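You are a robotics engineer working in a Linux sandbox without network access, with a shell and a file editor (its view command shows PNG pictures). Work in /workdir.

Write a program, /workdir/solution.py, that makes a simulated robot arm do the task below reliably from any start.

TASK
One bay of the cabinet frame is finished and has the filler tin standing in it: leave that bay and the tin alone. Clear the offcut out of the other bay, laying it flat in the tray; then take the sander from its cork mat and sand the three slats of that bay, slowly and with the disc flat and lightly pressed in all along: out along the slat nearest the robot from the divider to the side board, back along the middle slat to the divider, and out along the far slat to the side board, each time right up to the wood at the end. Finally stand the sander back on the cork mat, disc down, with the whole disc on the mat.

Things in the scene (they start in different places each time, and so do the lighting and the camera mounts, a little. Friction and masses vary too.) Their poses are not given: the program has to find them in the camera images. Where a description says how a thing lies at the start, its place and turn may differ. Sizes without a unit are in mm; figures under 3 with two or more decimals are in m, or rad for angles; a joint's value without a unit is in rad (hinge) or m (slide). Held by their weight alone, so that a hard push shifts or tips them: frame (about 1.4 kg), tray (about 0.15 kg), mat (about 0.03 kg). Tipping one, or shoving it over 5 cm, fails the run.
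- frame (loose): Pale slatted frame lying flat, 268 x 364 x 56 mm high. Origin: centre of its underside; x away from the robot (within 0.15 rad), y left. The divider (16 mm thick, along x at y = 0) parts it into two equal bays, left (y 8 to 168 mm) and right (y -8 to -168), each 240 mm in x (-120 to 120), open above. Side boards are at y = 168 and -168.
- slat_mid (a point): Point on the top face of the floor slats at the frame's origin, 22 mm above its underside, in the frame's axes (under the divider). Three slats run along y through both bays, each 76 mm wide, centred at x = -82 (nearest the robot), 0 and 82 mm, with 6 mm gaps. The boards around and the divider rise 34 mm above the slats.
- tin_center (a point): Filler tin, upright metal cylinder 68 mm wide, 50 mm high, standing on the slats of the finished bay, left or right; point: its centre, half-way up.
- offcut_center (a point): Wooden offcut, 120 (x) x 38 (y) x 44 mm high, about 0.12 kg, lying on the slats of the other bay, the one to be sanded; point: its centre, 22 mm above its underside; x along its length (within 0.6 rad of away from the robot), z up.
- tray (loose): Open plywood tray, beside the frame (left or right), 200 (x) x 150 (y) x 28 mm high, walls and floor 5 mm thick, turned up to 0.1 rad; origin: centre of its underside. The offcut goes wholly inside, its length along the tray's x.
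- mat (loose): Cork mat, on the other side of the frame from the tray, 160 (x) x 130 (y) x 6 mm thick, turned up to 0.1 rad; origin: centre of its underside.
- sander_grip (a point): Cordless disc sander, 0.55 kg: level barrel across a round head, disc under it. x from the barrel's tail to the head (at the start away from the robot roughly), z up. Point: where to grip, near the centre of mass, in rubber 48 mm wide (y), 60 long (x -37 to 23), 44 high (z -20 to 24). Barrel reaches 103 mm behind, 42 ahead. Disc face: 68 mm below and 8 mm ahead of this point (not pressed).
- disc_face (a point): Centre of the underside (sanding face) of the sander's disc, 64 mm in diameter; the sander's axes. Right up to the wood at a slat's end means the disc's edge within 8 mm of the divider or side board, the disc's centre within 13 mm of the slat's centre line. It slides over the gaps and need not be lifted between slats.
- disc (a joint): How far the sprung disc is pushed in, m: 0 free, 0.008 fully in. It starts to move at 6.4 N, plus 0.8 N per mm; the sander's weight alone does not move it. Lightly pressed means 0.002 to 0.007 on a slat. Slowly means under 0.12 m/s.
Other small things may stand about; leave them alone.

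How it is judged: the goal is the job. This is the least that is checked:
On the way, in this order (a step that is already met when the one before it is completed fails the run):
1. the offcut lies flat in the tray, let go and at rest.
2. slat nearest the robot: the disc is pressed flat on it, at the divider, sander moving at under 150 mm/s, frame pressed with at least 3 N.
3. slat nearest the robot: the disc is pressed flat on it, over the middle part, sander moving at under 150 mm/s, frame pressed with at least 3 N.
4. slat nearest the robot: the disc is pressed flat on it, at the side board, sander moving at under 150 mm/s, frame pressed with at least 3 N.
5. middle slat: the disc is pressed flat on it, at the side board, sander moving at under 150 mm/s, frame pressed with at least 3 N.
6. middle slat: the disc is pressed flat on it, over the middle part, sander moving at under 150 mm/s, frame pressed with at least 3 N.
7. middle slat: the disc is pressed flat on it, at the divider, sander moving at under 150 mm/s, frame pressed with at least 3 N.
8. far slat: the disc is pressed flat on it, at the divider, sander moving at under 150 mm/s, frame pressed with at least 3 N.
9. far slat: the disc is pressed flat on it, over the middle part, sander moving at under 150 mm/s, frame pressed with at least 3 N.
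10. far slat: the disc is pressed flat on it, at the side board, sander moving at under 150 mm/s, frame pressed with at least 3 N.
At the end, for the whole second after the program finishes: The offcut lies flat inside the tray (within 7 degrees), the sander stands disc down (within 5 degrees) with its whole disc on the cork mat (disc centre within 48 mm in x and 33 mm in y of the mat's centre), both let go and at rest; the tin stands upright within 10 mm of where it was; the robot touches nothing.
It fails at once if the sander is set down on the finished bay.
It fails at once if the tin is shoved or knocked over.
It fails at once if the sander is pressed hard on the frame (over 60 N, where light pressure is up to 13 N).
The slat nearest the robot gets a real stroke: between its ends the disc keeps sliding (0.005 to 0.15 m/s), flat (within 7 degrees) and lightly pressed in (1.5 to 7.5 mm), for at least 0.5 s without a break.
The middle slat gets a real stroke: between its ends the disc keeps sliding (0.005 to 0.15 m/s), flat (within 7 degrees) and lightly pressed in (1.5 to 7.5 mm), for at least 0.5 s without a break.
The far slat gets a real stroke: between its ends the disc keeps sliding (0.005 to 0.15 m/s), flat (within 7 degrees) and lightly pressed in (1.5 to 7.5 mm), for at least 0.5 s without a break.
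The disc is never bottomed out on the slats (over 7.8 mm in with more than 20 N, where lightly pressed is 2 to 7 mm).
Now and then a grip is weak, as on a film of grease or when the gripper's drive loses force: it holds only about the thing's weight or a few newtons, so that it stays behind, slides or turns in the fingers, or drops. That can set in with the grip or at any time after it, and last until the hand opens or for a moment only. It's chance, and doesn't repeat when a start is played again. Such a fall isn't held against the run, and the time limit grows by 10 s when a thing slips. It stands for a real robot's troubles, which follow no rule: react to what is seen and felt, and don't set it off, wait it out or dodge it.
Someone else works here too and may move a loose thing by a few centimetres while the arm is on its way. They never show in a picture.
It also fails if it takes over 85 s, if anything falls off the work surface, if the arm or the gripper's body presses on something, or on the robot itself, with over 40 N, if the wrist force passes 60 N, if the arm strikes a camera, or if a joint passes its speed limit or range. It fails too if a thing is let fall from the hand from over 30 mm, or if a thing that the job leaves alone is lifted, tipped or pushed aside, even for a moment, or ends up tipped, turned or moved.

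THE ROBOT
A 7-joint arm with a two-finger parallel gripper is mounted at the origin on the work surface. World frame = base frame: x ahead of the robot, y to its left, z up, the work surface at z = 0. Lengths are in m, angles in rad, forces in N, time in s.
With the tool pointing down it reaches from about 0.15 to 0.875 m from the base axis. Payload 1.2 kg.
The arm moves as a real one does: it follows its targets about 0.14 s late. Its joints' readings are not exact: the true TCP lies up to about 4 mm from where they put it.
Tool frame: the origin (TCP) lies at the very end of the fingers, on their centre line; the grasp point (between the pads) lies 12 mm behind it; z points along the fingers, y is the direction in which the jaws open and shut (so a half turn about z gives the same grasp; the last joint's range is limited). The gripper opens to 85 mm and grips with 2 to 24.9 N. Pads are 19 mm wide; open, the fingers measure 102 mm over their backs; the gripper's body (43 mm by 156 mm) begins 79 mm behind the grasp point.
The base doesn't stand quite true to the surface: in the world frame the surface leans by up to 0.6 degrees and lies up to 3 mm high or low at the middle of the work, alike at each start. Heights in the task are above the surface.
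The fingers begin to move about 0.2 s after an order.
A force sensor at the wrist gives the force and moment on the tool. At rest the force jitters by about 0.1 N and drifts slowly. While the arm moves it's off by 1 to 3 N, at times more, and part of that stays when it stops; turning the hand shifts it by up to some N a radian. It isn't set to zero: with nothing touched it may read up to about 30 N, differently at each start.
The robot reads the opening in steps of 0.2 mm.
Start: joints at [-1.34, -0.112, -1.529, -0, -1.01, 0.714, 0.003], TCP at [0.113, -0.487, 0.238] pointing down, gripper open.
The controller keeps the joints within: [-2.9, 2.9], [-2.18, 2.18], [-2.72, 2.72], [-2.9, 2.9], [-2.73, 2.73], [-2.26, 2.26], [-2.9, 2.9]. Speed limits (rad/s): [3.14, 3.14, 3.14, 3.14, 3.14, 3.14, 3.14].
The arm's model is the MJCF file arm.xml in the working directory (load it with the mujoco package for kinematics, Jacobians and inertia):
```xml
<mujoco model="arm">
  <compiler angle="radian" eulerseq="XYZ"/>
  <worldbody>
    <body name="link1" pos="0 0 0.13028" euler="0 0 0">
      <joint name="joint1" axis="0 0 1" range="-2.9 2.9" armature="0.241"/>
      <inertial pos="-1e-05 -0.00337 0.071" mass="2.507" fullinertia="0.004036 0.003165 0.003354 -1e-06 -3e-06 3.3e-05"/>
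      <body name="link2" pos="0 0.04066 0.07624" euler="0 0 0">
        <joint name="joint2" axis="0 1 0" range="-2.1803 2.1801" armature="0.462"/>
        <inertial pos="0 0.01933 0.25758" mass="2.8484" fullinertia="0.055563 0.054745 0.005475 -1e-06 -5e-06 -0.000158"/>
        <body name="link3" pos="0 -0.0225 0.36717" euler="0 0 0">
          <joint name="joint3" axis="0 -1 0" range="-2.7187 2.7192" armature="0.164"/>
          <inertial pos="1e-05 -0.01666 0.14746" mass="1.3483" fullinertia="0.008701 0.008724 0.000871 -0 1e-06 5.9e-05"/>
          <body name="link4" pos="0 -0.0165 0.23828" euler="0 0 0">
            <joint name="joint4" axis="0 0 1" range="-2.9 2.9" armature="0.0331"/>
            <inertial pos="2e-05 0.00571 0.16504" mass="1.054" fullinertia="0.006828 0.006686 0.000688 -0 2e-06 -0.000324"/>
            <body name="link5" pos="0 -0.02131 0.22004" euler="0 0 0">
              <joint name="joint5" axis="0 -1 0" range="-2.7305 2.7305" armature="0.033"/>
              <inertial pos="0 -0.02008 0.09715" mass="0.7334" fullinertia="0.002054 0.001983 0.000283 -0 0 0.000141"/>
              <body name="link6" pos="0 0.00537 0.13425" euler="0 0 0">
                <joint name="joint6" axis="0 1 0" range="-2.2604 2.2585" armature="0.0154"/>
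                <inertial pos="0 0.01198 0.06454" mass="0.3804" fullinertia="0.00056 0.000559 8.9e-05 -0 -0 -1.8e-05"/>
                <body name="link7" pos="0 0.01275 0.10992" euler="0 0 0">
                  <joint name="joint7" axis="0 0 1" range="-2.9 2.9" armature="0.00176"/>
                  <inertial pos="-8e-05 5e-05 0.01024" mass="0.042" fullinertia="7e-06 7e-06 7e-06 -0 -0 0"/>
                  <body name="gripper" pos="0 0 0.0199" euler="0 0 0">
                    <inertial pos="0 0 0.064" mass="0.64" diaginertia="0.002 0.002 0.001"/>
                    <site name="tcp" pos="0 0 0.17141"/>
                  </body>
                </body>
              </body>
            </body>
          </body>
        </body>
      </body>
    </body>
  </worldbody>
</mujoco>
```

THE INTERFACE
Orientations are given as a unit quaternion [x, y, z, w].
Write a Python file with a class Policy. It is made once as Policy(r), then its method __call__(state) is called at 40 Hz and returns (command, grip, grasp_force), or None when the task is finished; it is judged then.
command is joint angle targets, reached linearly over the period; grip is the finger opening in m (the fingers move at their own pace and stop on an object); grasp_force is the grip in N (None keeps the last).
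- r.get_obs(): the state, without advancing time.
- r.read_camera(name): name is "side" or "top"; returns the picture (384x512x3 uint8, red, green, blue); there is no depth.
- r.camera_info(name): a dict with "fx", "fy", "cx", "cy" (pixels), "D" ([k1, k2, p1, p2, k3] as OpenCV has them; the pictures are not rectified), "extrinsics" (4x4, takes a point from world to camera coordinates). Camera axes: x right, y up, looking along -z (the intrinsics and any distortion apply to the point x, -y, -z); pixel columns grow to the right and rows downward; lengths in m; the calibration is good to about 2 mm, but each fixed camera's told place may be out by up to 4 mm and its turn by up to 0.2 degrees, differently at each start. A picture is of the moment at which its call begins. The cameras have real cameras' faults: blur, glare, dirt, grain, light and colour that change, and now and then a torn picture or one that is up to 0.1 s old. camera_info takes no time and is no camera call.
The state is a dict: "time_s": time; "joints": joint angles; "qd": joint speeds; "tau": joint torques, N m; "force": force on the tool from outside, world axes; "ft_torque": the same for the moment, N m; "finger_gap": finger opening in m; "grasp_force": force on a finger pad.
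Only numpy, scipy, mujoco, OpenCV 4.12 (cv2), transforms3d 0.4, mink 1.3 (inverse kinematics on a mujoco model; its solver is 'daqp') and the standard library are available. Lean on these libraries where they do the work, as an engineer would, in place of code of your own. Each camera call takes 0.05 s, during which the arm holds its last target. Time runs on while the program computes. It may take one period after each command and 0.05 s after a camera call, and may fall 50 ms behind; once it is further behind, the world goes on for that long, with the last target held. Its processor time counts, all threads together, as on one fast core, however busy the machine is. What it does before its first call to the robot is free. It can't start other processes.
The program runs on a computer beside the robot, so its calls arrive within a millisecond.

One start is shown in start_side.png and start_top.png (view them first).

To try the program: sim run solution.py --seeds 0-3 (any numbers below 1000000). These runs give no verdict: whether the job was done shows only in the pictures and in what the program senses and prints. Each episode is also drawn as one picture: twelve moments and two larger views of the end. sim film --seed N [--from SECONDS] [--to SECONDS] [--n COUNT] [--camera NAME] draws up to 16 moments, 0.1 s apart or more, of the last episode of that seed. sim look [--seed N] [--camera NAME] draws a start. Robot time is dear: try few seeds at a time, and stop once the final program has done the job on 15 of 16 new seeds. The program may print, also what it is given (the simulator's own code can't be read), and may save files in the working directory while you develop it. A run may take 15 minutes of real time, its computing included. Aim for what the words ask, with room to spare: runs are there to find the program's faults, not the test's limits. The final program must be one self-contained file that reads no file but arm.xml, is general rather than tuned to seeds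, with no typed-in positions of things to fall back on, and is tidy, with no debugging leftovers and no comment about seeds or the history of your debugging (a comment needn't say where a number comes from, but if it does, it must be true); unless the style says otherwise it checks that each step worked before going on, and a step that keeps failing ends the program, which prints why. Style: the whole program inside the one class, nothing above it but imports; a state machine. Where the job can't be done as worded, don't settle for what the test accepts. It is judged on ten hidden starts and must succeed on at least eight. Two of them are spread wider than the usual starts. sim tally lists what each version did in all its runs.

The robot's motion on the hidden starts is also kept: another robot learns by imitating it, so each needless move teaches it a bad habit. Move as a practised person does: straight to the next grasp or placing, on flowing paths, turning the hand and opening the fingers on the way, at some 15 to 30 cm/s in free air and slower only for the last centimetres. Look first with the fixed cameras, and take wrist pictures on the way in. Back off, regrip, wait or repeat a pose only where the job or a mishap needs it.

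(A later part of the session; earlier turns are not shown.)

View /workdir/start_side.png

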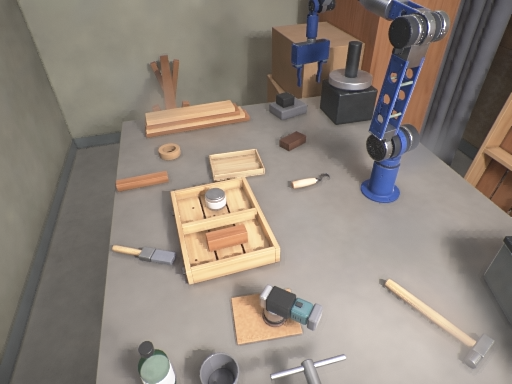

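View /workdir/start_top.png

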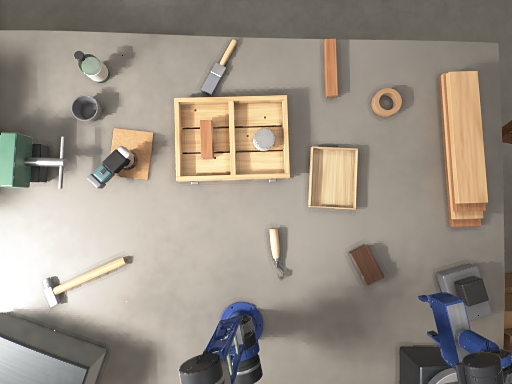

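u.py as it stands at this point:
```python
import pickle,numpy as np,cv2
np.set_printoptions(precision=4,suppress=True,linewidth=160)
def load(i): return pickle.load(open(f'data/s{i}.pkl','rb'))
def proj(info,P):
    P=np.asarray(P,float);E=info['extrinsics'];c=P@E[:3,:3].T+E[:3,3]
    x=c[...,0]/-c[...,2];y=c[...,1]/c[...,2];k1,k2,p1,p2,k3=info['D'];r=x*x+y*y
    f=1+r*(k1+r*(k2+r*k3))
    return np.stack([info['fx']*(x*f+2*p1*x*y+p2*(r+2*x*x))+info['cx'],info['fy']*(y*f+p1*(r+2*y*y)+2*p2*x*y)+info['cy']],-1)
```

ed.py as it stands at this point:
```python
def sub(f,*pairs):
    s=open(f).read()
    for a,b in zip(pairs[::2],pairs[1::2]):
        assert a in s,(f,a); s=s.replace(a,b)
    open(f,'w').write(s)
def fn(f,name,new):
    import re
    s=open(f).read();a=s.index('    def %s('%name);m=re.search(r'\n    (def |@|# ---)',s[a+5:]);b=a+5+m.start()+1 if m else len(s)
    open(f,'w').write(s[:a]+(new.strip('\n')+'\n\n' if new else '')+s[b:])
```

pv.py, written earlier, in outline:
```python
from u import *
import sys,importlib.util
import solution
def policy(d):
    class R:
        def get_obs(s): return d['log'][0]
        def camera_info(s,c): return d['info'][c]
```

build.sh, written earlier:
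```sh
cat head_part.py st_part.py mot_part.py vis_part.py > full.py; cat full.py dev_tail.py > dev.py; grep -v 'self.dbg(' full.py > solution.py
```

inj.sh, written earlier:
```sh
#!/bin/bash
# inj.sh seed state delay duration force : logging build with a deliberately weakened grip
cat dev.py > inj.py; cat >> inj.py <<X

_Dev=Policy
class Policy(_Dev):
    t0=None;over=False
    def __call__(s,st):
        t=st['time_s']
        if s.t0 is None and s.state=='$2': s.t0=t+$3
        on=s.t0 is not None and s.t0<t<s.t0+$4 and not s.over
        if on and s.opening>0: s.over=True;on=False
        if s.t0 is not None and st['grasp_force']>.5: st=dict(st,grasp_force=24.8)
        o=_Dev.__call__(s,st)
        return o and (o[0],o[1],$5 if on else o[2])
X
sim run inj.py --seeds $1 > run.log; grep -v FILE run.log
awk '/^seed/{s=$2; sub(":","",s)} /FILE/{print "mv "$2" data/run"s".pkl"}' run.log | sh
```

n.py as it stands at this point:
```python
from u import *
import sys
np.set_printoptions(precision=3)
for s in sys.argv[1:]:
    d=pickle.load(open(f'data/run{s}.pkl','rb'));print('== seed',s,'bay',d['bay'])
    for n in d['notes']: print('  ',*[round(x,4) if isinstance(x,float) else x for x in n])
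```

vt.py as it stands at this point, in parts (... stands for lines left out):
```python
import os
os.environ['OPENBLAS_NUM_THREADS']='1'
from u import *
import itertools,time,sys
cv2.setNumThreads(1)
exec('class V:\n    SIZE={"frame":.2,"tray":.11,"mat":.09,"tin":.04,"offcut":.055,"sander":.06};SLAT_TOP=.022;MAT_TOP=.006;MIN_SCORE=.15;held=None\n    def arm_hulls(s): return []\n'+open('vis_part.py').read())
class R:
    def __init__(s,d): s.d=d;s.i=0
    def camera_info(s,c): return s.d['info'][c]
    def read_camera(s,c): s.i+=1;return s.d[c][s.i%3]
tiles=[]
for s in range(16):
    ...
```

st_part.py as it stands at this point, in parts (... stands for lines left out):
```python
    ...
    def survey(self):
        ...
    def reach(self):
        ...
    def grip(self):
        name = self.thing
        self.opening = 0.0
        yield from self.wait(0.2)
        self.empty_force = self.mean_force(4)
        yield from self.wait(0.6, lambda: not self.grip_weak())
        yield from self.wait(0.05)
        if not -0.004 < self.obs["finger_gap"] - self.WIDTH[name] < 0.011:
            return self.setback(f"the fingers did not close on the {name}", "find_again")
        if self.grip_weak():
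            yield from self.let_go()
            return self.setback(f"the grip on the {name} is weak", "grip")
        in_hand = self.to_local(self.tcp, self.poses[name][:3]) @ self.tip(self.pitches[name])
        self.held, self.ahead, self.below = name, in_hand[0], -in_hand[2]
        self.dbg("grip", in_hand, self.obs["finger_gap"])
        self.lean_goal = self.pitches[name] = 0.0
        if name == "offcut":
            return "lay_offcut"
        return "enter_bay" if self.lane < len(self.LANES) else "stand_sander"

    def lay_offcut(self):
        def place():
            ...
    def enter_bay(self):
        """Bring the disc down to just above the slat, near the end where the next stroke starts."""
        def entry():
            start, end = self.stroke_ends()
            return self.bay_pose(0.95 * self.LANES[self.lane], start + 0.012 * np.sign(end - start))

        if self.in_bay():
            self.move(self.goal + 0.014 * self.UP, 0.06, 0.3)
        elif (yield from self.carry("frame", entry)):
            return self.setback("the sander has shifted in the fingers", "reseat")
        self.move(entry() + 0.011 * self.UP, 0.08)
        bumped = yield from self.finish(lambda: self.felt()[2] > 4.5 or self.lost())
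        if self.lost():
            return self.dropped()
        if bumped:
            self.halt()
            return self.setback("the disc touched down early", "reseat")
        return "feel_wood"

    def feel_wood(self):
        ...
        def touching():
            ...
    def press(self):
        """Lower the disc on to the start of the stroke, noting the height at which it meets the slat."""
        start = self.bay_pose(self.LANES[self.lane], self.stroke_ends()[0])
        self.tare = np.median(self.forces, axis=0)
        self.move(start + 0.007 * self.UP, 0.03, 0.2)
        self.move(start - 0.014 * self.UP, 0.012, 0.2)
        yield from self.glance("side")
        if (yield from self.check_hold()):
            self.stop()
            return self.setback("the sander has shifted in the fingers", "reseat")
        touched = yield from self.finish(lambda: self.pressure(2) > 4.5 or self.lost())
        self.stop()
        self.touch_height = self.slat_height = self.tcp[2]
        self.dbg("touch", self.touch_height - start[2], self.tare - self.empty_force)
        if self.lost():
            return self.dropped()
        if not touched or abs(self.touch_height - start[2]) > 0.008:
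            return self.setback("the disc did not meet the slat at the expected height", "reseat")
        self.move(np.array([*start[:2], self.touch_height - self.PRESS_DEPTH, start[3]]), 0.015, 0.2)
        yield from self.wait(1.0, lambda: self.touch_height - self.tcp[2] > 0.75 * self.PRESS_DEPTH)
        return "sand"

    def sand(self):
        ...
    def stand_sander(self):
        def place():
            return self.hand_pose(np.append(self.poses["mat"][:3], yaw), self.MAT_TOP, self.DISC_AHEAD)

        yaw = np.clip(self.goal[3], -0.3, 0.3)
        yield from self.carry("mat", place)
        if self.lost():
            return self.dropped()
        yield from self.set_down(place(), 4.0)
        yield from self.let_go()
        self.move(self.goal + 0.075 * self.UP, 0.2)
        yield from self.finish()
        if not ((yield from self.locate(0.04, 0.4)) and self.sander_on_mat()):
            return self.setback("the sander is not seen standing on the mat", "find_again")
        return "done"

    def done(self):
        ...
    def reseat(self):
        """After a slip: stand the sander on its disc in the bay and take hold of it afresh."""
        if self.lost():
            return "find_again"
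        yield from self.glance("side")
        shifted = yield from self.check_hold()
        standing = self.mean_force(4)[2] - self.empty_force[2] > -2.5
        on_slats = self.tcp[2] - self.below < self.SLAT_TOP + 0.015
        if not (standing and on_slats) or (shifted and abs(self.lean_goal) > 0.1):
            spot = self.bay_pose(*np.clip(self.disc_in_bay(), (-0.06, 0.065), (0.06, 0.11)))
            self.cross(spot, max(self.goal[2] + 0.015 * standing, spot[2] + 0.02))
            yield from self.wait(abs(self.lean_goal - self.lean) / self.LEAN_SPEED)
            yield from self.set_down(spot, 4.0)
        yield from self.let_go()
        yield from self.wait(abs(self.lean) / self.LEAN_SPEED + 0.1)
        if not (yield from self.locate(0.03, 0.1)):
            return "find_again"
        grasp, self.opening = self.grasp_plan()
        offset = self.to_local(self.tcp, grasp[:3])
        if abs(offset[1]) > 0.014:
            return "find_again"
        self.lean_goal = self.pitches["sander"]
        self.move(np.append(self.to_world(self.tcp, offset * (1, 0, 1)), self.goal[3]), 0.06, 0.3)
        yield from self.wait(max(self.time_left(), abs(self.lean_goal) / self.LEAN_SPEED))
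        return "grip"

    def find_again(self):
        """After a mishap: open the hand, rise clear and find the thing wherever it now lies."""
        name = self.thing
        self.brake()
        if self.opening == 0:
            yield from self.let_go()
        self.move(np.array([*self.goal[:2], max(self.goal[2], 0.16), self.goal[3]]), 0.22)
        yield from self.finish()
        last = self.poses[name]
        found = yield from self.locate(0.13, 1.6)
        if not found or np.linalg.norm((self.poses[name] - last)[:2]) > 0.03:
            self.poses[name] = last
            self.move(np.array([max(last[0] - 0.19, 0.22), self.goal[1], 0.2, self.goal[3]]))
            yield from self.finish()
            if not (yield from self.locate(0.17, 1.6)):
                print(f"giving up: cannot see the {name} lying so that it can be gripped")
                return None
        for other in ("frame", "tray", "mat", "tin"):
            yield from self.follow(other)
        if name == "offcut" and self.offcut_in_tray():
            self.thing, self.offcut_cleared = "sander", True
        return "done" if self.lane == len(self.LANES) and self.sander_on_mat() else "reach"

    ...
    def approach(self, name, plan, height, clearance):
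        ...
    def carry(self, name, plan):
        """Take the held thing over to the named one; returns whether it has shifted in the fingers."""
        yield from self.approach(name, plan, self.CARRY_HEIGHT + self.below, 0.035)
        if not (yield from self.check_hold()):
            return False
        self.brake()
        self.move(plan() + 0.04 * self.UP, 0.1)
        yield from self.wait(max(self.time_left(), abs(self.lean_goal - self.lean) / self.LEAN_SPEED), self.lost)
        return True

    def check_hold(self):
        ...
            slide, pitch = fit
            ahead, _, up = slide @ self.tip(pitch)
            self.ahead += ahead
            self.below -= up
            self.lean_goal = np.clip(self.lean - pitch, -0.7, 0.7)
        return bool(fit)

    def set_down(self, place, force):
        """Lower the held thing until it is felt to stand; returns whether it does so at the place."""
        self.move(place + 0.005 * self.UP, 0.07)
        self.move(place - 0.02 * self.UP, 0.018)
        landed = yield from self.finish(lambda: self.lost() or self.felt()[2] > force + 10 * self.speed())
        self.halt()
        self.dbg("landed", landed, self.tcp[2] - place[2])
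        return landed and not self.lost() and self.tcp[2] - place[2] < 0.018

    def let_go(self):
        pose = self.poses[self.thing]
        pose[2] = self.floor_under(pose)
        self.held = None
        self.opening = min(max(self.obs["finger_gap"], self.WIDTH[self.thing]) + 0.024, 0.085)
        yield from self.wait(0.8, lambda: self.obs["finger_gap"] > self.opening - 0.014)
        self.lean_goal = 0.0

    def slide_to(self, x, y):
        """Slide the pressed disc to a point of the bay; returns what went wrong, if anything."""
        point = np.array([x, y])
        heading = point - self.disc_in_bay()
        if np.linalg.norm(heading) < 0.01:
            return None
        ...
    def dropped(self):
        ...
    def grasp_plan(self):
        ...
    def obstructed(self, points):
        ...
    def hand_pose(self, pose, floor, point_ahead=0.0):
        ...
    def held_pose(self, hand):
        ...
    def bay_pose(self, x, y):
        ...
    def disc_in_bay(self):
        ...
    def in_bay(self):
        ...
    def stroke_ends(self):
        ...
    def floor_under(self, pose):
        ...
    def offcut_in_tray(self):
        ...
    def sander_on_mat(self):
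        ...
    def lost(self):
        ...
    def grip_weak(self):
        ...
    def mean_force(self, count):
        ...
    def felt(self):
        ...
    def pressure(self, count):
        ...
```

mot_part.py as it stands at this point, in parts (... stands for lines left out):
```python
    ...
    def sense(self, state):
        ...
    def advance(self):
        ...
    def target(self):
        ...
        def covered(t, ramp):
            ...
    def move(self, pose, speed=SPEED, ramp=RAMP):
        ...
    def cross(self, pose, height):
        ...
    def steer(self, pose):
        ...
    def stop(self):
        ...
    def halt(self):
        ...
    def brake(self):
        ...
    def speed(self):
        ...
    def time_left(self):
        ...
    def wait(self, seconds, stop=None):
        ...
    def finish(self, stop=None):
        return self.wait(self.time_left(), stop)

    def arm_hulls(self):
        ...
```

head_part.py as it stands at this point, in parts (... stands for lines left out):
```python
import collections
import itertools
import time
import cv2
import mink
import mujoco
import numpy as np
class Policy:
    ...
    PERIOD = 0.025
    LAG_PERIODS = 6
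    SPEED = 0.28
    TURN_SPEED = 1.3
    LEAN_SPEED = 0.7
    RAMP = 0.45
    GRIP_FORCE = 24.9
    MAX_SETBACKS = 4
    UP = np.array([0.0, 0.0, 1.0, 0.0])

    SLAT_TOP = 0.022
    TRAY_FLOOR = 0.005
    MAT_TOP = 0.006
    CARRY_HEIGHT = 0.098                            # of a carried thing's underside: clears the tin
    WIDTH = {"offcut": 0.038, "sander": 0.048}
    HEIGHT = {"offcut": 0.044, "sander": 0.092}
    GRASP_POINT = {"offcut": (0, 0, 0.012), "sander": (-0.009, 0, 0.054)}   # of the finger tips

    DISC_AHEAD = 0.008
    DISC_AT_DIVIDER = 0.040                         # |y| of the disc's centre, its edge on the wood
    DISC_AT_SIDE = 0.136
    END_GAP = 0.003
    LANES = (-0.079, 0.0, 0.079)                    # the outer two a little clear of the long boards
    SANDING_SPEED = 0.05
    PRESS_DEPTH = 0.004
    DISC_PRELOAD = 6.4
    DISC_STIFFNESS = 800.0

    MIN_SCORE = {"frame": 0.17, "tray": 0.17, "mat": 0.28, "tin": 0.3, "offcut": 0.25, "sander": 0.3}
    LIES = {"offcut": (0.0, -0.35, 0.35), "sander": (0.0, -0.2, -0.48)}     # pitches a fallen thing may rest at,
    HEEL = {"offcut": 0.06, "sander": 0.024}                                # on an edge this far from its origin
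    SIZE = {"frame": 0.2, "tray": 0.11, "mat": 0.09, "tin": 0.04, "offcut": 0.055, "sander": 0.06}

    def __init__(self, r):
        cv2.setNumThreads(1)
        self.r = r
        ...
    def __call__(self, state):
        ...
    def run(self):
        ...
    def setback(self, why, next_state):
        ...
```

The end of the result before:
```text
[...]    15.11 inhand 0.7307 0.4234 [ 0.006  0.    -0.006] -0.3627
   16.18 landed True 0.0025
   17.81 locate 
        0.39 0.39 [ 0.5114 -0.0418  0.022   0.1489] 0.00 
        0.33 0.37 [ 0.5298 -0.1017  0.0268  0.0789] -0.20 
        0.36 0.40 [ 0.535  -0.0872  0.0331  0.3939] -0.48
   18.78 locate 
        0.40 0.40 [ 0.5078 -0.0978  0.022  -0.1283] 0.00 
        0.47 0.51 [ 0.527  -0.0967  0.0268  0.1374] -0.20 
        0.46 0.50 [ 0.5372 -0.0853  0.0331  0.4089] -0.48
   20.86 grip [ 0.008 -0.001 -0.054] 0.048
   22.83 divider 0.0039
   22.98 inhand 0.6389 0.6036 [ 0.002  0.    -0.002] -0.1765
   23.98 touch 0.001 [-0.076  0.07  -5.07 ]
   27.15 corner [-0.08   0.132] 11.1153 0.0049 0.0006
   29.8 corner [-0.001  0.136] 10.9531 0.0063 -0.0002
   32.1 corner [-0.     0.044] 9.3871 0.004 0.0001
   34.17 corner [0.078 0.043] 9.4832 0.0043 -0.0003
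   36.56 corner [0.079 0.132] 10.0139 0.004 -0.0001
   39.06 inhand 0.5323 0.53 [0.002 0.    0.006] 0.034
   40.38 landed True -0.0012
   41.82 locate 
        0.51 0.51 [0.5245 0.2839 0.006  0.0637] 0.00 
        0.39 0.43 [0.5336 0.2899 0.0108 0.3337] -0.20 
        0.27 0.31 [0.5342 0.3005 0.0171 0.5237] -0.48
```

```bash
cd /workdir; python pv.py 21 12 40; python pl.py 21 11 26
```

View /workdir/pics/pv21.png

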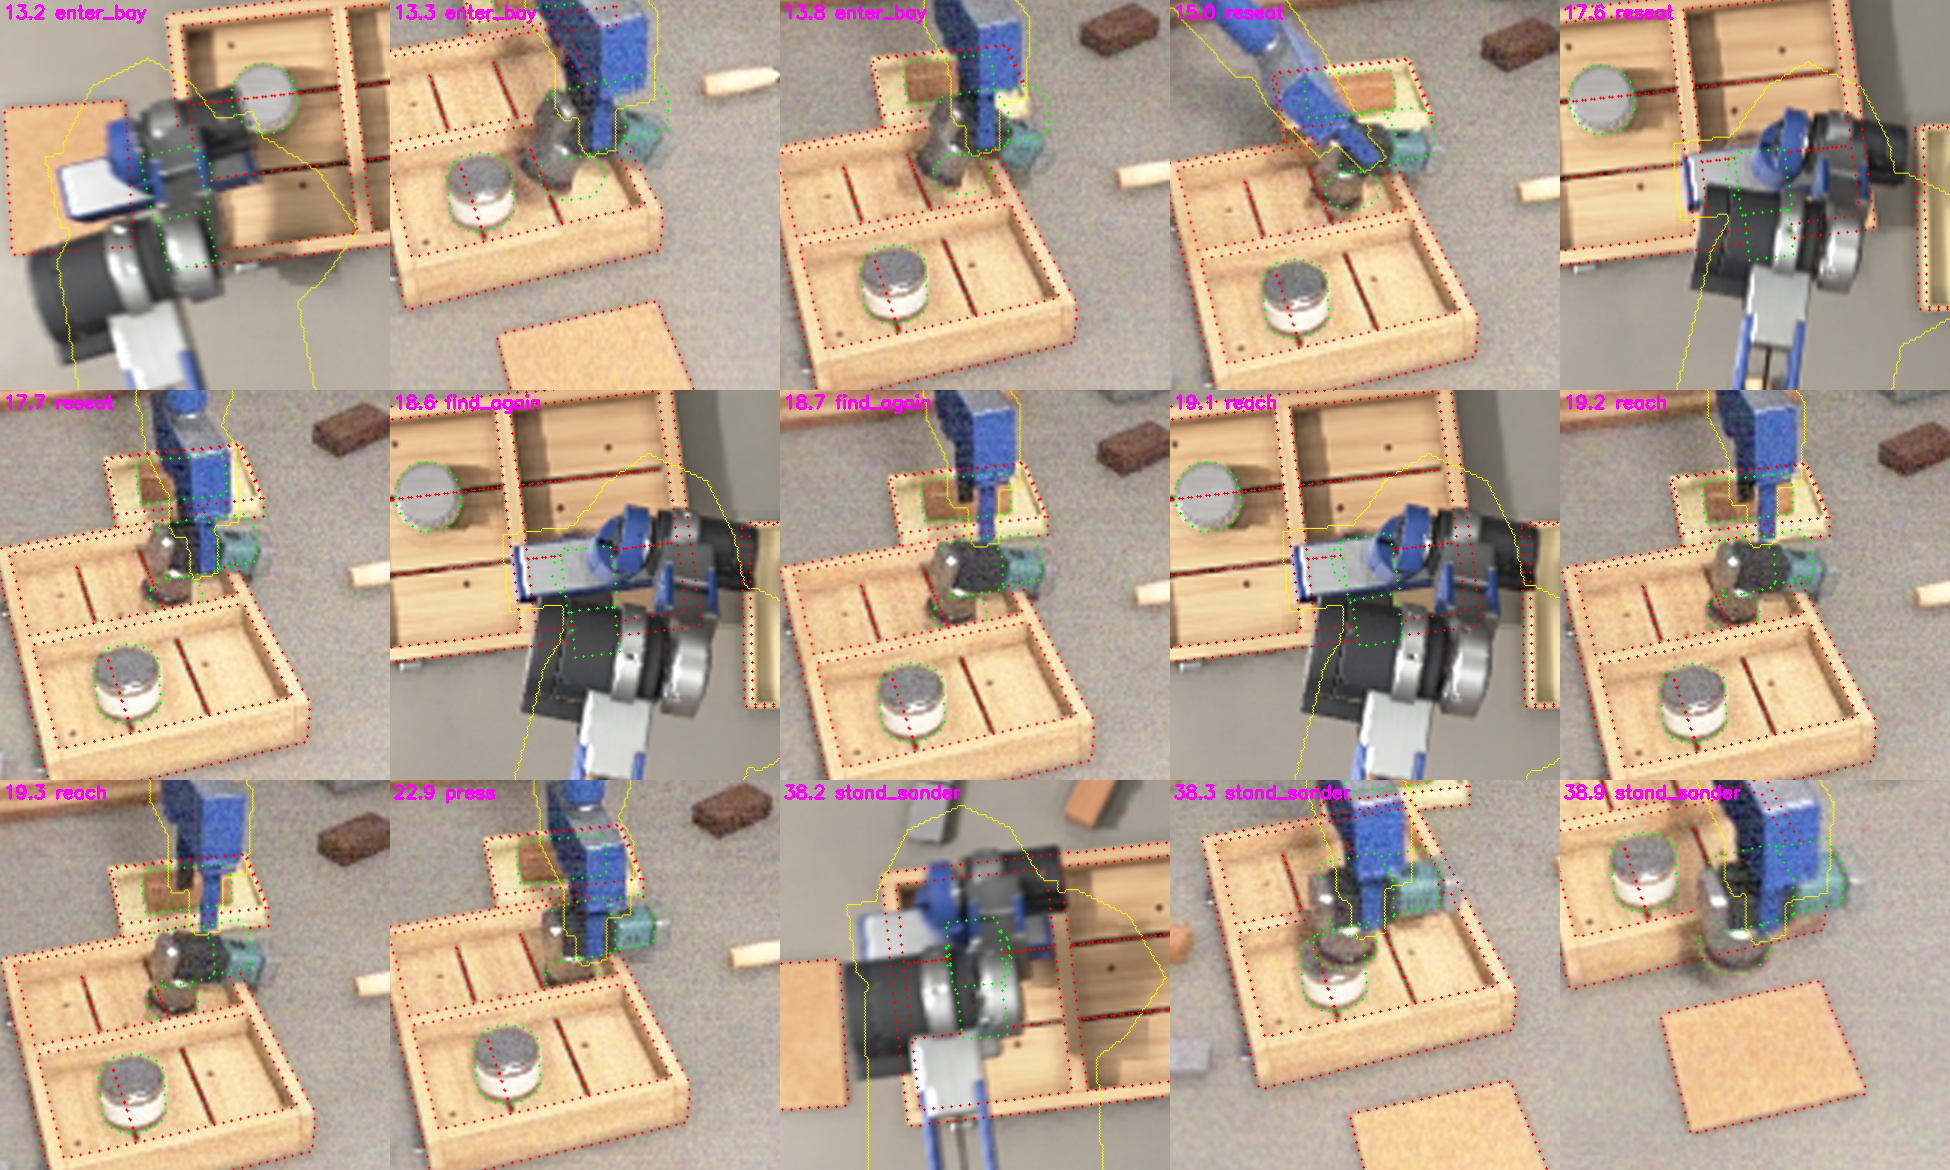

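```bash
cd /workdir; python - <<'E'
from u import *
for s in (10,11,12,13,14,15,20):
    L=pickle.load(open(f'data/run{s}.pkl','rb'))['log'];A=lambda k:np.array([l[k] for l in L])
    i=np.where(A('op')==0)[0][-1];M=A('ft_torque');print(s,(M[i-25:i-15].mean(0)-M[-25:].mean(0))[1]/5.2*1e3)
from ed import *
H,S,M,V='head_part.py','st_part.py','mot_part.py','vis_part.py'
fn(S,'set_down','''
    def set_down(self, place, force):
        """Lower the held thing until it is felt to stand; returns whether it does so at the place."""
        swing = None
        if self.lean_goal and self.held == "sander":
            yield from self.finish()
            yield from self.glance("side")
            swing = yield from self.fit_in_hand()
        self.move(place + 0.005 * self.UP, 0.07)
        self.move(place - 0.02 * self.UP, 0.018)
        landed = yield from self.finish(lambda: self.lost() or self.felt()[2] > force + 10 * self.speed())
        self.halt()
        self.dbg("landed", landed, self.tcp[2] - place[2])
        if landed and swing:        # it hangs askew however the hand leans: roll it over its edge on to its disc
            self.move(np.append(self.to_world(self.goal, (-0.066 * np.sin(swing[1]), 0, 0)), self.goal[3]), 0.04)
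            yield from self.finish()
        return landed and not self.lost() and self.tcp[2] - place[2] < 0.018
''')
sub(M,'''        return self.wait(self.time_left(), stop)''','''        return self.wait(max(self.time_left(), abs(self.lean_goal - self.lean) / self.LEAN_SPEED), stop)''')
sub(S,'self.wait(max(self.time_left(), abs(self.lean_goal - self.lean) / self.LEAN_SPEED), self.lost)','self.finish(self.lost)',
'            yield from self.wait(abs(self.lean_goal - self.lean) / self.LEAN_SPEED)\n','','self.wait(abs(self.lean) / self.LEAN_SPEED + 0.1)','self.finish()',
'self.wait(max(self.time_left(), abs(self.lean_goal) / self.LEAN_SPEED))','self.finish()',
'''        yield from self.glance("side")
        shifted = yield from self.check_hold()
''','''        if not self.lean_goal:
            yield from self.glance("side")
            yield from self.check_hold()
''','(shifted and abs(self.lean_goal) > 0.1)','abs(self.lean_goal) > 0.1','(0.06, 0.11)','(0.04, 0.11)',
'''        self.lean_goal = self.pitches[name] = 0.0
''','''        self.gripped_askew = bool(self.pitches[name])
        self.lean_goal = self.pitches[name] = 0.0
''','''        return "feel_wood"''','''        return "reseat" if self.gripped_askew else "feel_wood"''')
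sub(V,'1.1 * unmoved','1.15 * unmoved')
sub(H,'(0.0, -0.2, -0.48)','(0.0, -0.25, -0.48)','END_GAP = 0.003','END_GAP = 0.0027','(-0.009, 0, 0.054)','(-0.013, 0, 0.055)')
E
sh build.sh; t(){ ./inj.sh "$@"; python n.py $1 | grep -v -e follow -e corner; }; t 22 lay_offcut 0.9 99 0; t 23 enter_bay 0 99 2; t 24 stand_sander 1.2 99 2
```

```text
10 -2.7754729658552244
11 -2.3434378440723505
12 -5.707616400940872
13 -5.45289958675529
14 -8.610141709606905
15 -3.001334790667008
20 -1.6757314584264504
seed 22: ran (34.57 s, 0.47 s of it while the program computed)
  peaks (forces smoothed over 0.04 s; joint_speed as a share of its limit): {'wrist_N': 6.67, 'joint_speed': 0.2}
  printed:
    job done
seed 22 drawn, picture: /workdir/pics/film_38_22.png
1 run
== seed 22 bay -1
   4.02 grip [ 0.    -0.    -0.012] 0.0379
   6.37 inhand 0.7689 0.7684 [-0.006  0.     0.003] 0.0
   7.64 landed True -0.0021
   12.52 grip [ 0.014 -0.003 -0.055] 0.0487
   14.17 inhand 0.7021 0.7199 [-0.003  0.     0.006] -0.0717
   16.24 divider -0.0011
   16.39 inhand 0.6454 0.6431 [-0.003  0.     0.   ] 0.0
   16.92 touch 0.0055 [ 0.239 -0.183 -5.408]
   30.82 inhand 0.6279 0.6335 [-0.003  0.     0.002] -0.0717
   31.77 landed True 0.0066
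   33.19 locate 
        0.59 0.59 [ 0.4216 -0.4071  0.006  -0.0178] 0.00 
        0.46 0.50 [ 0.4373 -0.3957  0.0119  0.1772] -0.25 
        0.38 0.42 [ 0.4438 -0.3832  0.0171  0.3822] -0.48
seed 23: ran (39.54 s, 0.94 s of it while the program computed)
  peaks (forces smoothed over 0.04 s; joint_speed as a share of its limit): {'wrist_N': 6.89, 'joint_speed': 0.23}; upsets: ['tray was moved 27 mm at 1.6 s']
  printed:
    13.3 s: the sander slipped out of the fingers
    17.0 s: the grip on the sander is weak
    job done
seed 23 drawn, picture: /workdir/pics/film_39_23.png
1 run
== seed 23 bay 1
   4.47 grip [-0.     0.001 -0.012] 0.0379
   6.67 inhand 0.7477 0.7489 [0.    0.    0.002] 0.034
   7.74 landed True 0.002
   12.67 grip [ 0.013 -0.002 -0.055] 0.0478
   14.67 locate 
        0.57 0.57 [0.4445 0.2769 0.006  0.013 ] 0.00 
        0.46 0.50 [0.4598 0.2822 0.0119 0.1716] -0.25 
        0.36 0.40 [0.4576 0.2912 0.0171 0.4252] -0.48
   17.52 grip [ 0.013 -0.    -0.055] 0.0478
   19.23 inhand 0.6232 0.6087 [-0.002  0.     0.006] 0.0717
   20.95 divider 0.0035
   21.1 inhand 0.6593 0.6514 [-0.002  0.     0.005] 0.034
   22.02 touch 0.0016 [-0.037 -0.039 -4.931]
   35.57 inhand 0.5541 0.5542 [-0.003  0.     0.006] -0.0717
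   36.71 landed True 0.0028
   38.13 locate 
        0.53 0.53 [ 0.4184  0.2728  0.006  -0.0528] 0.00 
        0.37 0.41 [0.4341 0.2779 0.0119 0.0922] -0.25 
        0.28 0.32 [0.4331 0.2894 0.0171 0.3672] -0.48
seed 24: ran (41.67 s, 1.02 s of it while the program computed)
  peaks (forces smoothed over 0.04 s; joint_speed as a share of its limit): {'wrist_N': 7.44, 'joint_speed': 0.31}; upsets: ['tray was moved 35 mm at 2.5 s']
  printed:
    31.3 s: the sander slipped out of the fingers
    job done
seed 24 drawn, picture: /workdir/pics/film_40_24.png
1 run
== seed 24 bay 1
   5.14 grip [-0.     0.001 -0.012] 0.0379
   7.24 inhand 0.7303 0.7257 [-0.002  0.     0.002] -0.034
   8.32 landed True 0.002
   13.27 grip [ 0.012 -0.    -0.055] 0.0478
   15.09 inhand 0.5998 0.5996 [0.    0.    0.002] 0.0
   17.27 divider -0.0022
   17.42 inhand 0.5956 0.5917 [-0.002  0.     0.   ] 0.0717
   18.42 touch 0.0014 [ 0.021  0.397 -5.507]
   32.83 locate 
        0.21 0.21 [0.5416 0.3041 0.     1.4453] 0.00 
        0.21 0.25 [0.5672 0.2638 0.0279 1.5253] -0.25 
        0.42 0.46 [ 0.4252  0.4162  0.0111 -0.2168] -0.48
   34.14 locate 
        0.28 0.28 [0.6682 0.5717 0.     1.1332] 0.00 
        0.31 0.35 [ 0.4132  0.4203  0.0059 -0.2682] -0.25 
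        0.46 0.50 [ 0.4258  0.4161  0.0111 -0.2032] -0.48
   36.32 grip [ 0.013 -0.    -0.055] 0.0478
   37.63 inhand 0.4633 0.4775 [-0.007  0.     0.003] 0.0717
   38.83 landed True 0.0008
   40.26 locate 
        0.52 0.52 [ 0.5226  0.4538  0.006  -0.1992] 0.00 
        0.26 0.30 [ 0.538   0.4549  0.0119 -0.0442] -0.25 
        0.16 0.20 [0.5444 0.4595 0.0171 0.1058] -0.48
```

```bash
cd /workdir; python pl.py 22 11 20; python - <<'E'
from u import *
L=pickle.load(open('data/run23.pkl','rb'))['log']
for l in L:
    if 16.4<l['time_s']<17.6: print('%.2f'%l['time_s'],l['state'],l['op'],round(l['finger_gap'],4),round(l['grasp_force'],1),l['force'].round(1))
E
```

View /workdir/pics/p22.png

View /workdir/pics/film_40_24.png

```text
16.43 grip 0.0 0.0792 0.0 [-17.7  11.2  -1.8]
16.45 grip 0.0 0.0767 0.0 [-17.9  11.4  -1.7]
16.48 grip 0.0 0.0739 0.0 [-17.7  11.4  -1.8]
16.50 grip 0.0 0.0709 0.0 [-17.8  11.3  -1.8]
16.52 grip 0.0 0.0679 0.0 [-17.8  11.3  -1.9]
16.55 grip 0.0 0.0647 0.0 [-17.8  11.3  -1.9]
16.57 grip 0.0 0.0617 0.0 [-17.8  11.3  -1.8]
16.60 grip 0.0 0.0584 24.8 [-18.9  13.5  -1.1]
16.62 grip 0.0 0.0552 0.4 [-17.1  12.3  -2.3]
16.65 grip 0.075975 0.052 0.4 [-17.5  12.7  -2.9]
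16.68 grip 0.075975 0.0487 24.8 [-17.9  12.5  -1.8]
16.70 grip 0.075975 0.0478 24.8 [-16.9  10.8  -2.6]
16.73 grip 0.075975 0.0478 24.8 [-18.7  12.8  -1.4]
16.75 grip 0.075975 0.0478 24.8 [-17.2  11.8  -1.6]
16.77 grip 0.075975 0.0478 24.8 [-17.6  11.9  -0.8]
16.80 grip 0.075975 0.0478 24.8 [-17.3  11.6  -1.6]
16.82 grip 0.075975 0.0478 24.8 [-17.5  11.7  -1.2]
16.85 grip 0.075975 0.0478 24.8 [-17.5  11.9  -1.3]
16.88 grip 0.075975 0.0487 0.0 [-17.4  11.5  -1.7]
16.90 grip 0.075975 0.0506 0.0 [-18.   11.4  -1.8]
16.93 grip 0.075975 0.0531 0.0 [-18.   11.5  -1.9]
16.95 grip 0.075975 0.0559 0.0 [-18.1  11.5  -1.8]
16.98 grip 0.075975 0.0587 0.0 [-17.9  11.4  -1.8]
17.00 grip 0.075975 0.0619 0.0 [-17.9  11.7  -1.9]
17.02 grip 0.0 0.0649 0.0 [-17.7  11.6  -1.9]
17.05 grip 0.0 0.0681 0.0 [-17.8  11.4  -1.7]
17.07 grip 0.0 0.0711 0.0 [-17.8  11.4  -1.8]
17.10 grip 0.0 0.0732 0.0 [-17.9  11.6  -1.7]
17.12 grip 0.0 0.0744 0.0 [-17.8  11.4  -1.5]
17.15 grip 0.0 0.0751 0.0 [-18.   11.5  -1.3]
17.18 grip 0.0 0.0753 0.0 [-18.1  11.6  -1.7]
17.20 grip 0.0 0.0755 0.0 [-17.9  11.4  -1.7]
17.23 grip 0.0 0.0758 0.0 [-17.9  11.5  -1.8]
17.25 grip 0.0 0.0748 0.0 [-17.8  11.6  -1.8]
17.27 grip 0.0 0.073 0.0 [-18.   11.6  -2. ]
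17.30 grip 0.0 0.0707 0.0 [-18.   11.6  -1.9]
17.32 grip 0.0 0.0679 0.0 [-17.9  11.6  -2. ]
17.35 grip 0.0 0.0649 0.0 [-17.7  11.6  -1.9]
17.38 grip 0.0 0.0619 0.0 [-17.8  11.5  -1.7]
17.40 grip 0.0 0.0587 0.0 [-17.7  11.3  -1.8]
17.43 grip 0.0 0.0554 0.0 [-17.7  11.5  -2. ]
17.45 grip 0.0 0.0524 24.8 [-18.4  13.2  -2. ]
17.48 grip 0.0 0.0492 0.2 [-16.3  11.7  -2. ]
17.50 grip 0.0 0.0478 24.8 [-17.2  11.   -1.9]
17.52 enter_bay 0.0 0.0478 24.8 [-17.7  12.   -1.6]
17.55 enter_bay 0.0 0.0478 24.8 [-17.3  12.1  -1.5]
17.57 enter_bay 0.0 0.0478 24.8 [-17.6  12.4  -1.5]
```

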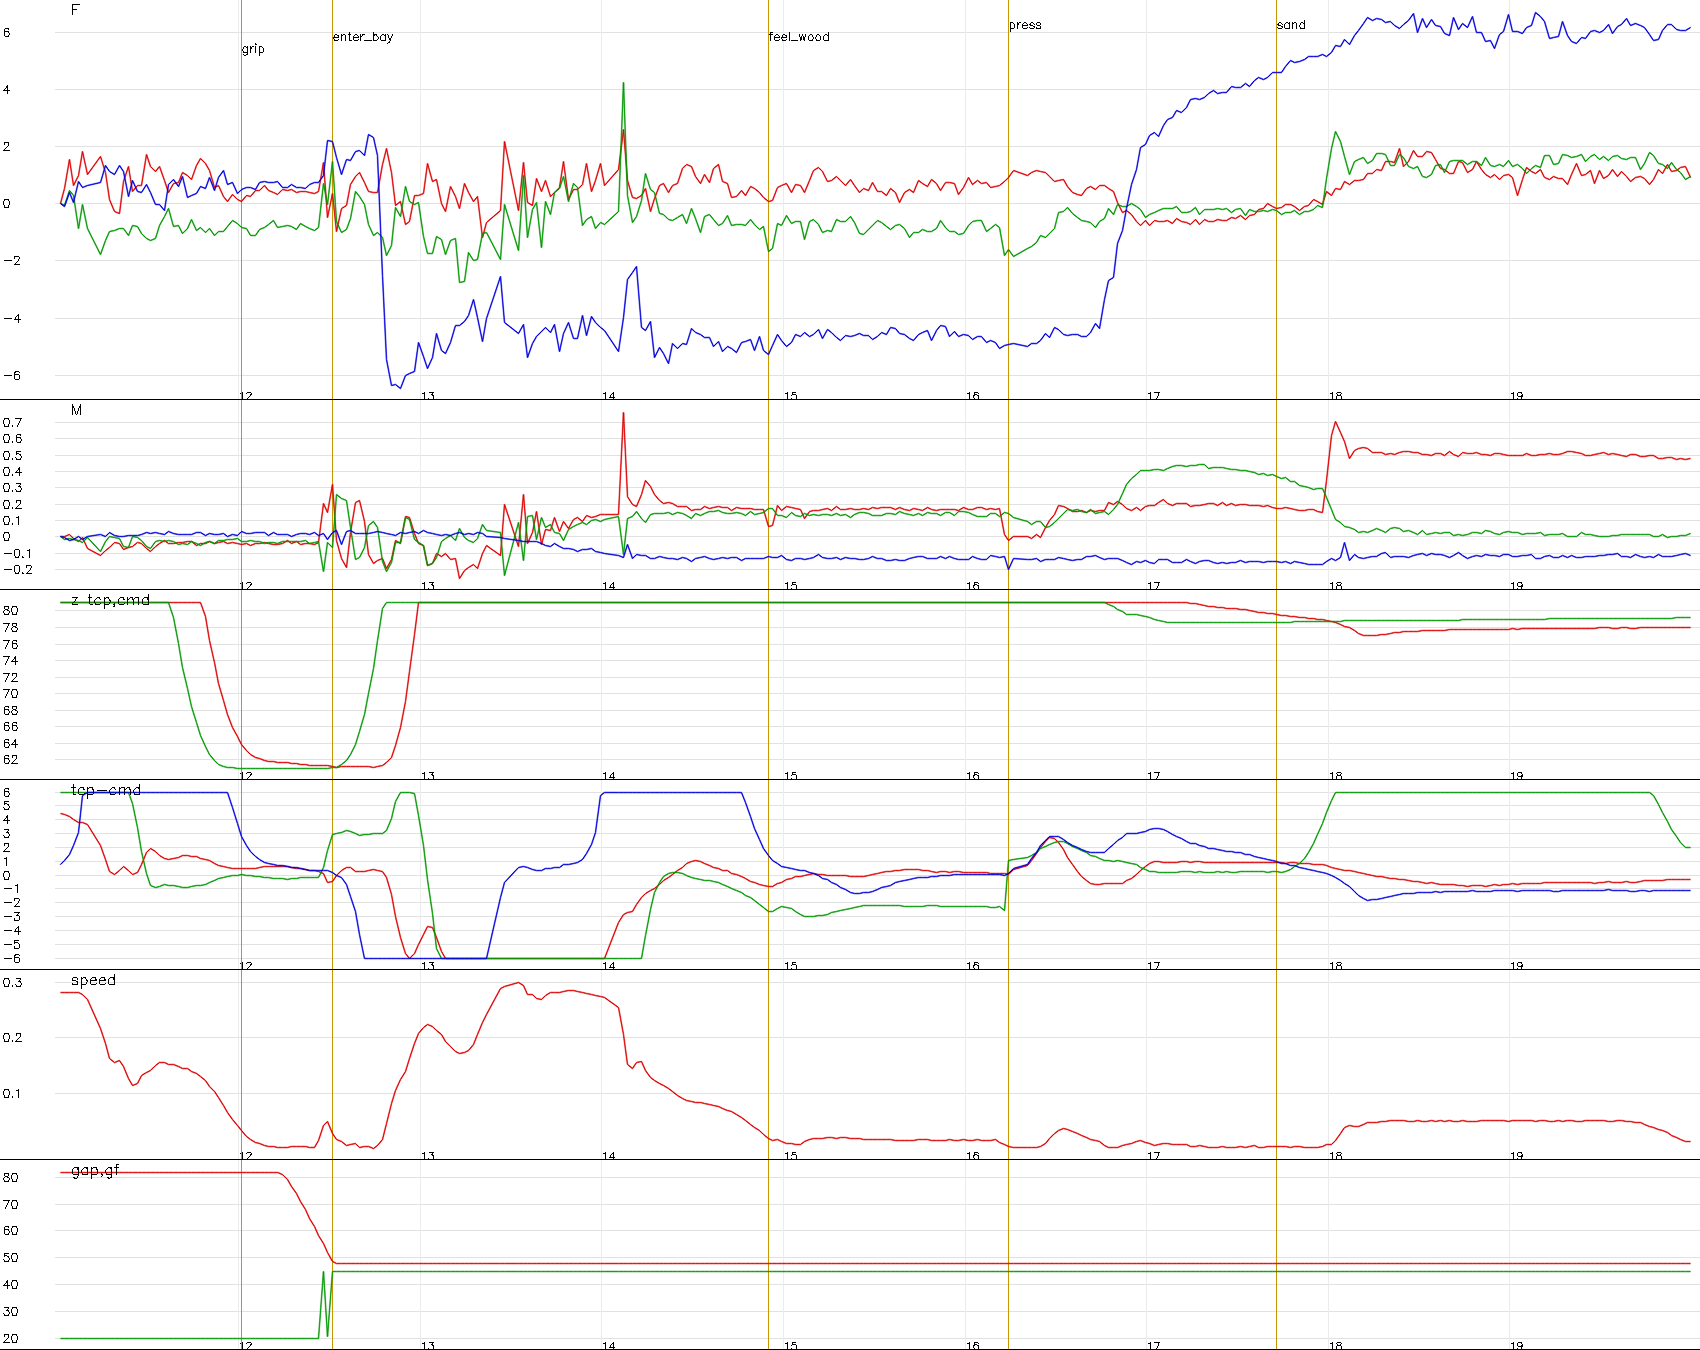

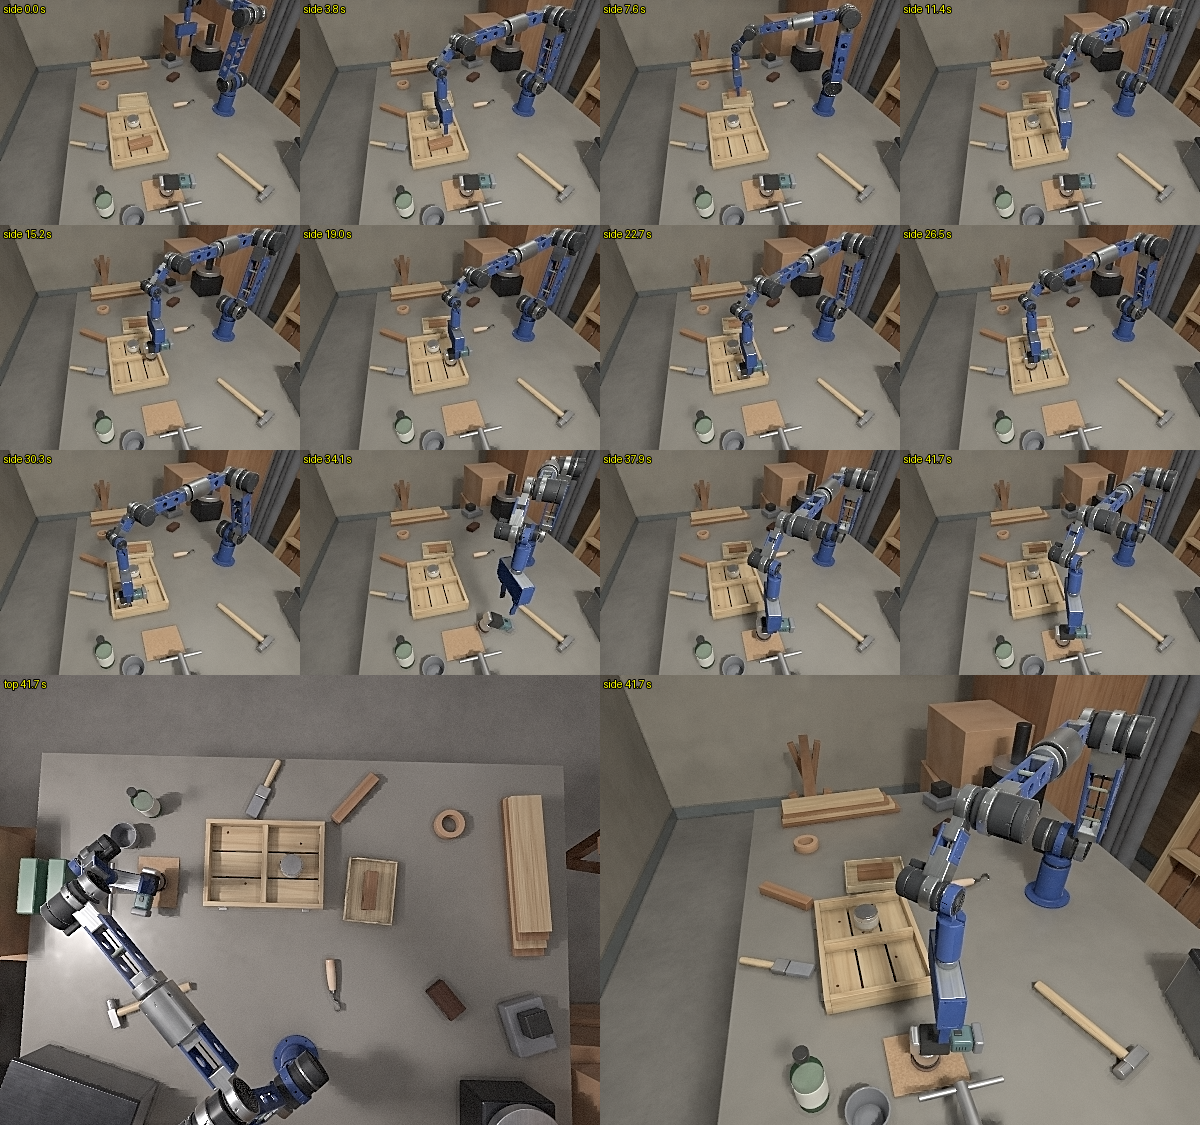

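```bash
cd /workdir; python - <<'E'
from pv import *
np.set_printoptions(precision=1)
for s,t0,t1 in((22,13.2,14.4),(14,14.3,14.6)):
  d=pickle.load(open(f'data/run{s}.pkl','rb'));v=policy(d);L=d['log'];P=d['poses'];print('tin',v.to_local(P['frame'],P['tin'][:3])*1e3)
  f0=[l for l in L if l['state']=='sand'][0]['tare']
  for l in L:
    if t0<l['time_s']<t1: print('%.3f'%l['time_s'],v.to_local(P['frame'],v.to_world(l['tcp'],(.021,0,-.055)))*1e3,v.to_local(P['frame'],v.to_world(l['cmd'],(.021,0,-.055)))*1e3,l['force']-f0,l['qd'][:3]*100,round(l['finger_gap']*1e3,2),round(l['grasp_force'],2))
E
```

```text
tin [-5.5 75.4 22. ]
13.217 [-143.4 -301.4   71.9] [-132.6 -278.2   95.6] [-0.8 -1.8  0.4] [ 10.6 -15.9  18.5] 47.82 24.8
13.242 [-142.8 -299.4   75.7] [-131.1 -272.6   96.7] [-0.  -1.8  0.5] [ 15.1 -18.1  13.1] 47.82 24.8
13.267 [-141.9 -296.8   79.2] [-129.6 -266.5   97.4] [-0.3 -0.8  0.7] [ 19.2 -20.4   7.4] 47.82 24.8
13.292 [-141.  -293.5   82.2] [-128.  -260.1   97.9] [-0.6 -1.1  1.3] [ 23.5 -23.1   2. ] 47.82 24.8
13.317 [-139.8 -289.5   84.9] [-126.3 -253.4   98.1] [-0.4 -1.   0.7] [ 27.3 -24.8  -1.4] 47.82 24.8
13.342 [-138.5 -284.8   87.7] [-122.7 -239.5   98.2] [-1.9 -0.1 -0.2] [ 31.3 -26.6  -2.1] 47.82 24.8
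13.367 [-136.7 -279.8   90.5] [-119.2 -225.6   98.2] [-1.4 -0.1  0.6] [ 35.5 -30.3  -7.6] 47.82 24.8
13.442 [-128.7 -262.6   96.5] [-115.6 -211.6   98.2] [-0.9 -1.   2.1] [ 40.8 -29.1 -17.4] 47.82 24.8
13.467 [-125.6 -255.6   97.6] [-112.1 -197.7   98.2] [1.5 0.9 0.5] [ 40.6 -30.2 -22.9] 47.82 24.8
13.542 [-120.7 -235.    98.7] [-110.4 -190.7   98.2] [-0.9 -0.7  0.1] [ 45.9 -29.5 -25.2] 47.82 24.8
13.567 [-119.3 -227.2   98.8] [-108.6 -183.7   98.2] [0.8 1.9 0.4] [ 47.6 -28.5 -26.3] 47.82 24.8
13.592 [-118.2 -220.2   98.7] [-106.8 -176.8   98.2] [-0.7 -0.2 -0.7] [ 50.6 -30.2 -29. ] 47.82 24.8
13.617 [-116.8 -213.2   98.5] [-105.1 -169.8   98.2] [-0.7  0.7 -0.2] [ 47.5 -29.6 -27.7] 47.82 24.8
13.642 [-115.  -206.3   98.5] [-103.3 -162.8   98.2] [ 0.2  1.  -0. ] [ 50.7 -29.  -27. ] 47.82 24.8
13.667 [-113.2 -199.7   98.5] [-101.6 -155.8   98.2] [-0.3 -0.6  0.2] [ 49.9 -28.7 -25.8] 47.82 24.8
13.692 [-111.2 -193.    98.6] [ -99.8 -148.9   98.2] [0.1 1.  0.3] [ 52.8 -27.7 -24.8] 47.82 24.8
13.717 [-109.  -186.1   98.7] [ -98.1 -141.9   98.2] [-0.4  0.6  0.1] [ 53.1 -27.  -23.8] 47.82 24.8
13.742 [-106.8 -179.1   98.7] [ -96.3 -134.9   98.2] [-0.3  1.3  0.4] [ 54.8 -26.1 -23.1] 47.82 24.8
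13.767 [-104.5 -172.3   98.7] [ -94.6 -127.9   98.2] [-0.1  1.5 -0.5] [ 54.7 -24.7 -22. ] 47.82 24.8
13.792 [-102.5 -165.3   98.9] [ -92.8 -120.9   98.2] [0.8 1.9 0.1] [ 54.7 -24.1 -20.6] 47.82 24.8
13.817 [-100.7 -158.2   99. ] [ -91.1 -114.    98.2] [-0.5  1.   0.5] [ 55.6 -23.2 -20.1] 47.82 24.8
13.842 [ -99.1 -151.1   99. ] [ -89.4 -107.    98.1] [-0.2  1.7 -0.1] [ 55.  -22.  -19.2] 47.82 24.8
13.867 [ -97.5 -143.9   98.9] [ -87.7 -100.3   98. ] [-0.2  1.5 -0.1] [ 55.8 -20.7 -18.6] 47.82 24.8
13.892 [ -95.9 -136.9   98.9] [-86.1 -93.8  97.8] [-0.   0.2  0.8] [ 55.7 -19.9 -17.4] 47.82 24.8
13.917 [ -94.1 -129.8   98.9] [-84.5 -87.6  97.3] [0.7 0.4 0.1] [ 56.1 -18.8 -16.6] 47.82 24.8
13.942 [ -92.4 -122.9   98.8] [-83.1 -81.9  96.6] [-0.3  0.5  0.7] [ 56.3 -17.8 -15.6] 47.82 24.8
13.967 [ -90.6 -116.    98.8] [-81.8 -76.7  95.7] [0.1 0.1 0.5] [ 56.2 -16.5 -14.8] 47.82 24.8
13.992 [ -88.8 -109.1   98.7] [-79.6 -67.9  92.9] [0.7 0.3 0.3] [ 56.4 -15.2 -14.3] 47.82 24.8
14.017 [ -87.  -102.3   98.5] [-78.1 -61.5  88.8] [-0.1  0.2  0.2] [ 56.2 -13.9 -14.2] 47.82 24.8
14.092 [-81.8 -81.9  96.7] [-77.5 -59.2  86.3] [ 0.5  0.7 -0.5] [ 45.8  -8.9 -14.1] 47.82 24.8
14.117 [-80.5 -75.7  95.8] [-77.1 -57.5  83.5] [1.9 5.2 0.7] [ 39.7  -7.7 -15.5] 47.82 24.8
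14.142 [-80.  -71.5  94.7] [-76.8 -56.3  80.6] [0.1 1.2 2. ] [ 32.8  -7.  -16.2] 47.82 24.8
14.167 [-79.6 -68.2  93.5] [-76.6 -55.4  77.5] [-0.5  0.3  2.2] [ 30.3  -5.7 -17.8] 47.82 24.8
14.192 [-78.9 -64.9  91.8] [-76.4 -55.   74.4] [-0.5  0.5  2.4] [ 27.1  -4.4 -20.4] 47.82 24.8
14.217 [-78.3 -61.8  89.2] [-76.4 -54.8  71.4] [-0.4  1.   0.3] [ 22.7  -1.2 -24.4] 47.82 24.8
14.242 [-77.9 -59.2  86.4] [-76.4 -54.7  68.5] [-0.2  2.   0.2] [ 19.1  -1.1 -24.8] 47.82 24.8
14.267 [-77.6 -57.3  83.7] [-76.4 -54.7  65.7] [-1.   1.4  0.5] [ 13.7  -0.7 -24.6] 47.82 24.8
14.292 [-77.4 -56.   80.8] [-76.4 -54.7  63.1] [-0.5  1.3 -0.7] [ 10.4   0.2 -25.1] 47.82 24.8
14.317 [-77.1 -55.2  77.9] [-76.4 -54.7  60.7] [-0.1  0.6 -0.4] [  7.2   0.2 -25.6] 47.82 24.8
14.342 [-76.8 -54.7  75. ] [-76.4 -54.7  58.4] [ 0.   0.5 -0.6] [  5.   -0.  -24.7] 47.82 24.8
14.367 [-76.6 -54.5  72.3] [-76.4 -54.7  56.3] [-0.3  0.4 -0.9] [  3.    0.1 -23.6] 47.82 24.8
14.392 [-76.3 -54.4  69.6] [-76.4 -54.7  54.3] [-0.1  0.4 -0.2] [  1.9  -0.1 -22.6] 47.82 24.8
tin [-24.1  70.7  22. ]
14.317 [ -85.6 -119.7   97.1] [-76.8 -79.4  95.3] [ 0.3  0.2 -1. ] [56.4 -2.7 -3. ] 47.82 24.76
14.342 [ -83.9 -112.8   97.1] [-74.6 -70.   92.8] [-0.1  0.5 -0.4] [56.4 -1.9 -2.6] 47.82 24.76
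14.367 [ -82.4 -105.9   96.9] [-73.  -63.1  89. ] [ 0.8  0.4 -0. ] [55.9 -0.8 -2.5] 47.82 24.76
14.442 [-78.  -85.3  95.4] [-72.4 -60.5  86.6] [-0.3  0.4  0. ] [54.3 -0.1 -5.3] 47.82 24.76
14.467 [-76.6 -78.6  94.8] [-71.9 -58.5  84. ] [-0.6  3.9  0.6] [39.3 -0.5 -6. ] 47.82 24.76
14.492 [-75.6 -73.7  94.1] [-71.6 -57.1  81.1] [-0.3  2.6  0.7] [37.1  0.2 -8.7] 47.82 24.76
14.517 [-74.6 -70.1  93. ] [-71.3 -56.1  78. ] [-0.6  0.   0.3] [ 29.8   0.1 -11.2] 47.82 24.76
14.542 [-73.7 -66.9  91.6] [-71.2 -55.4  75. ] [-0.6 -1.1  0.1] [ 28.5   0.7 -13.2] 47.82 24.76
14.567 [-72.8 -63.6  90. ] [-71.1 -55.1  71.9] [-0.3 -0.2  0.3] [ 24.2   1.3 -15.6] 47.82 24.76
14.592 [-71.9 -60.7  87.9] [-71.1 -55.   68.8] [-0.   1.   0.2] [ 20.4   2.2 -18.3] 47.82 24.76
```

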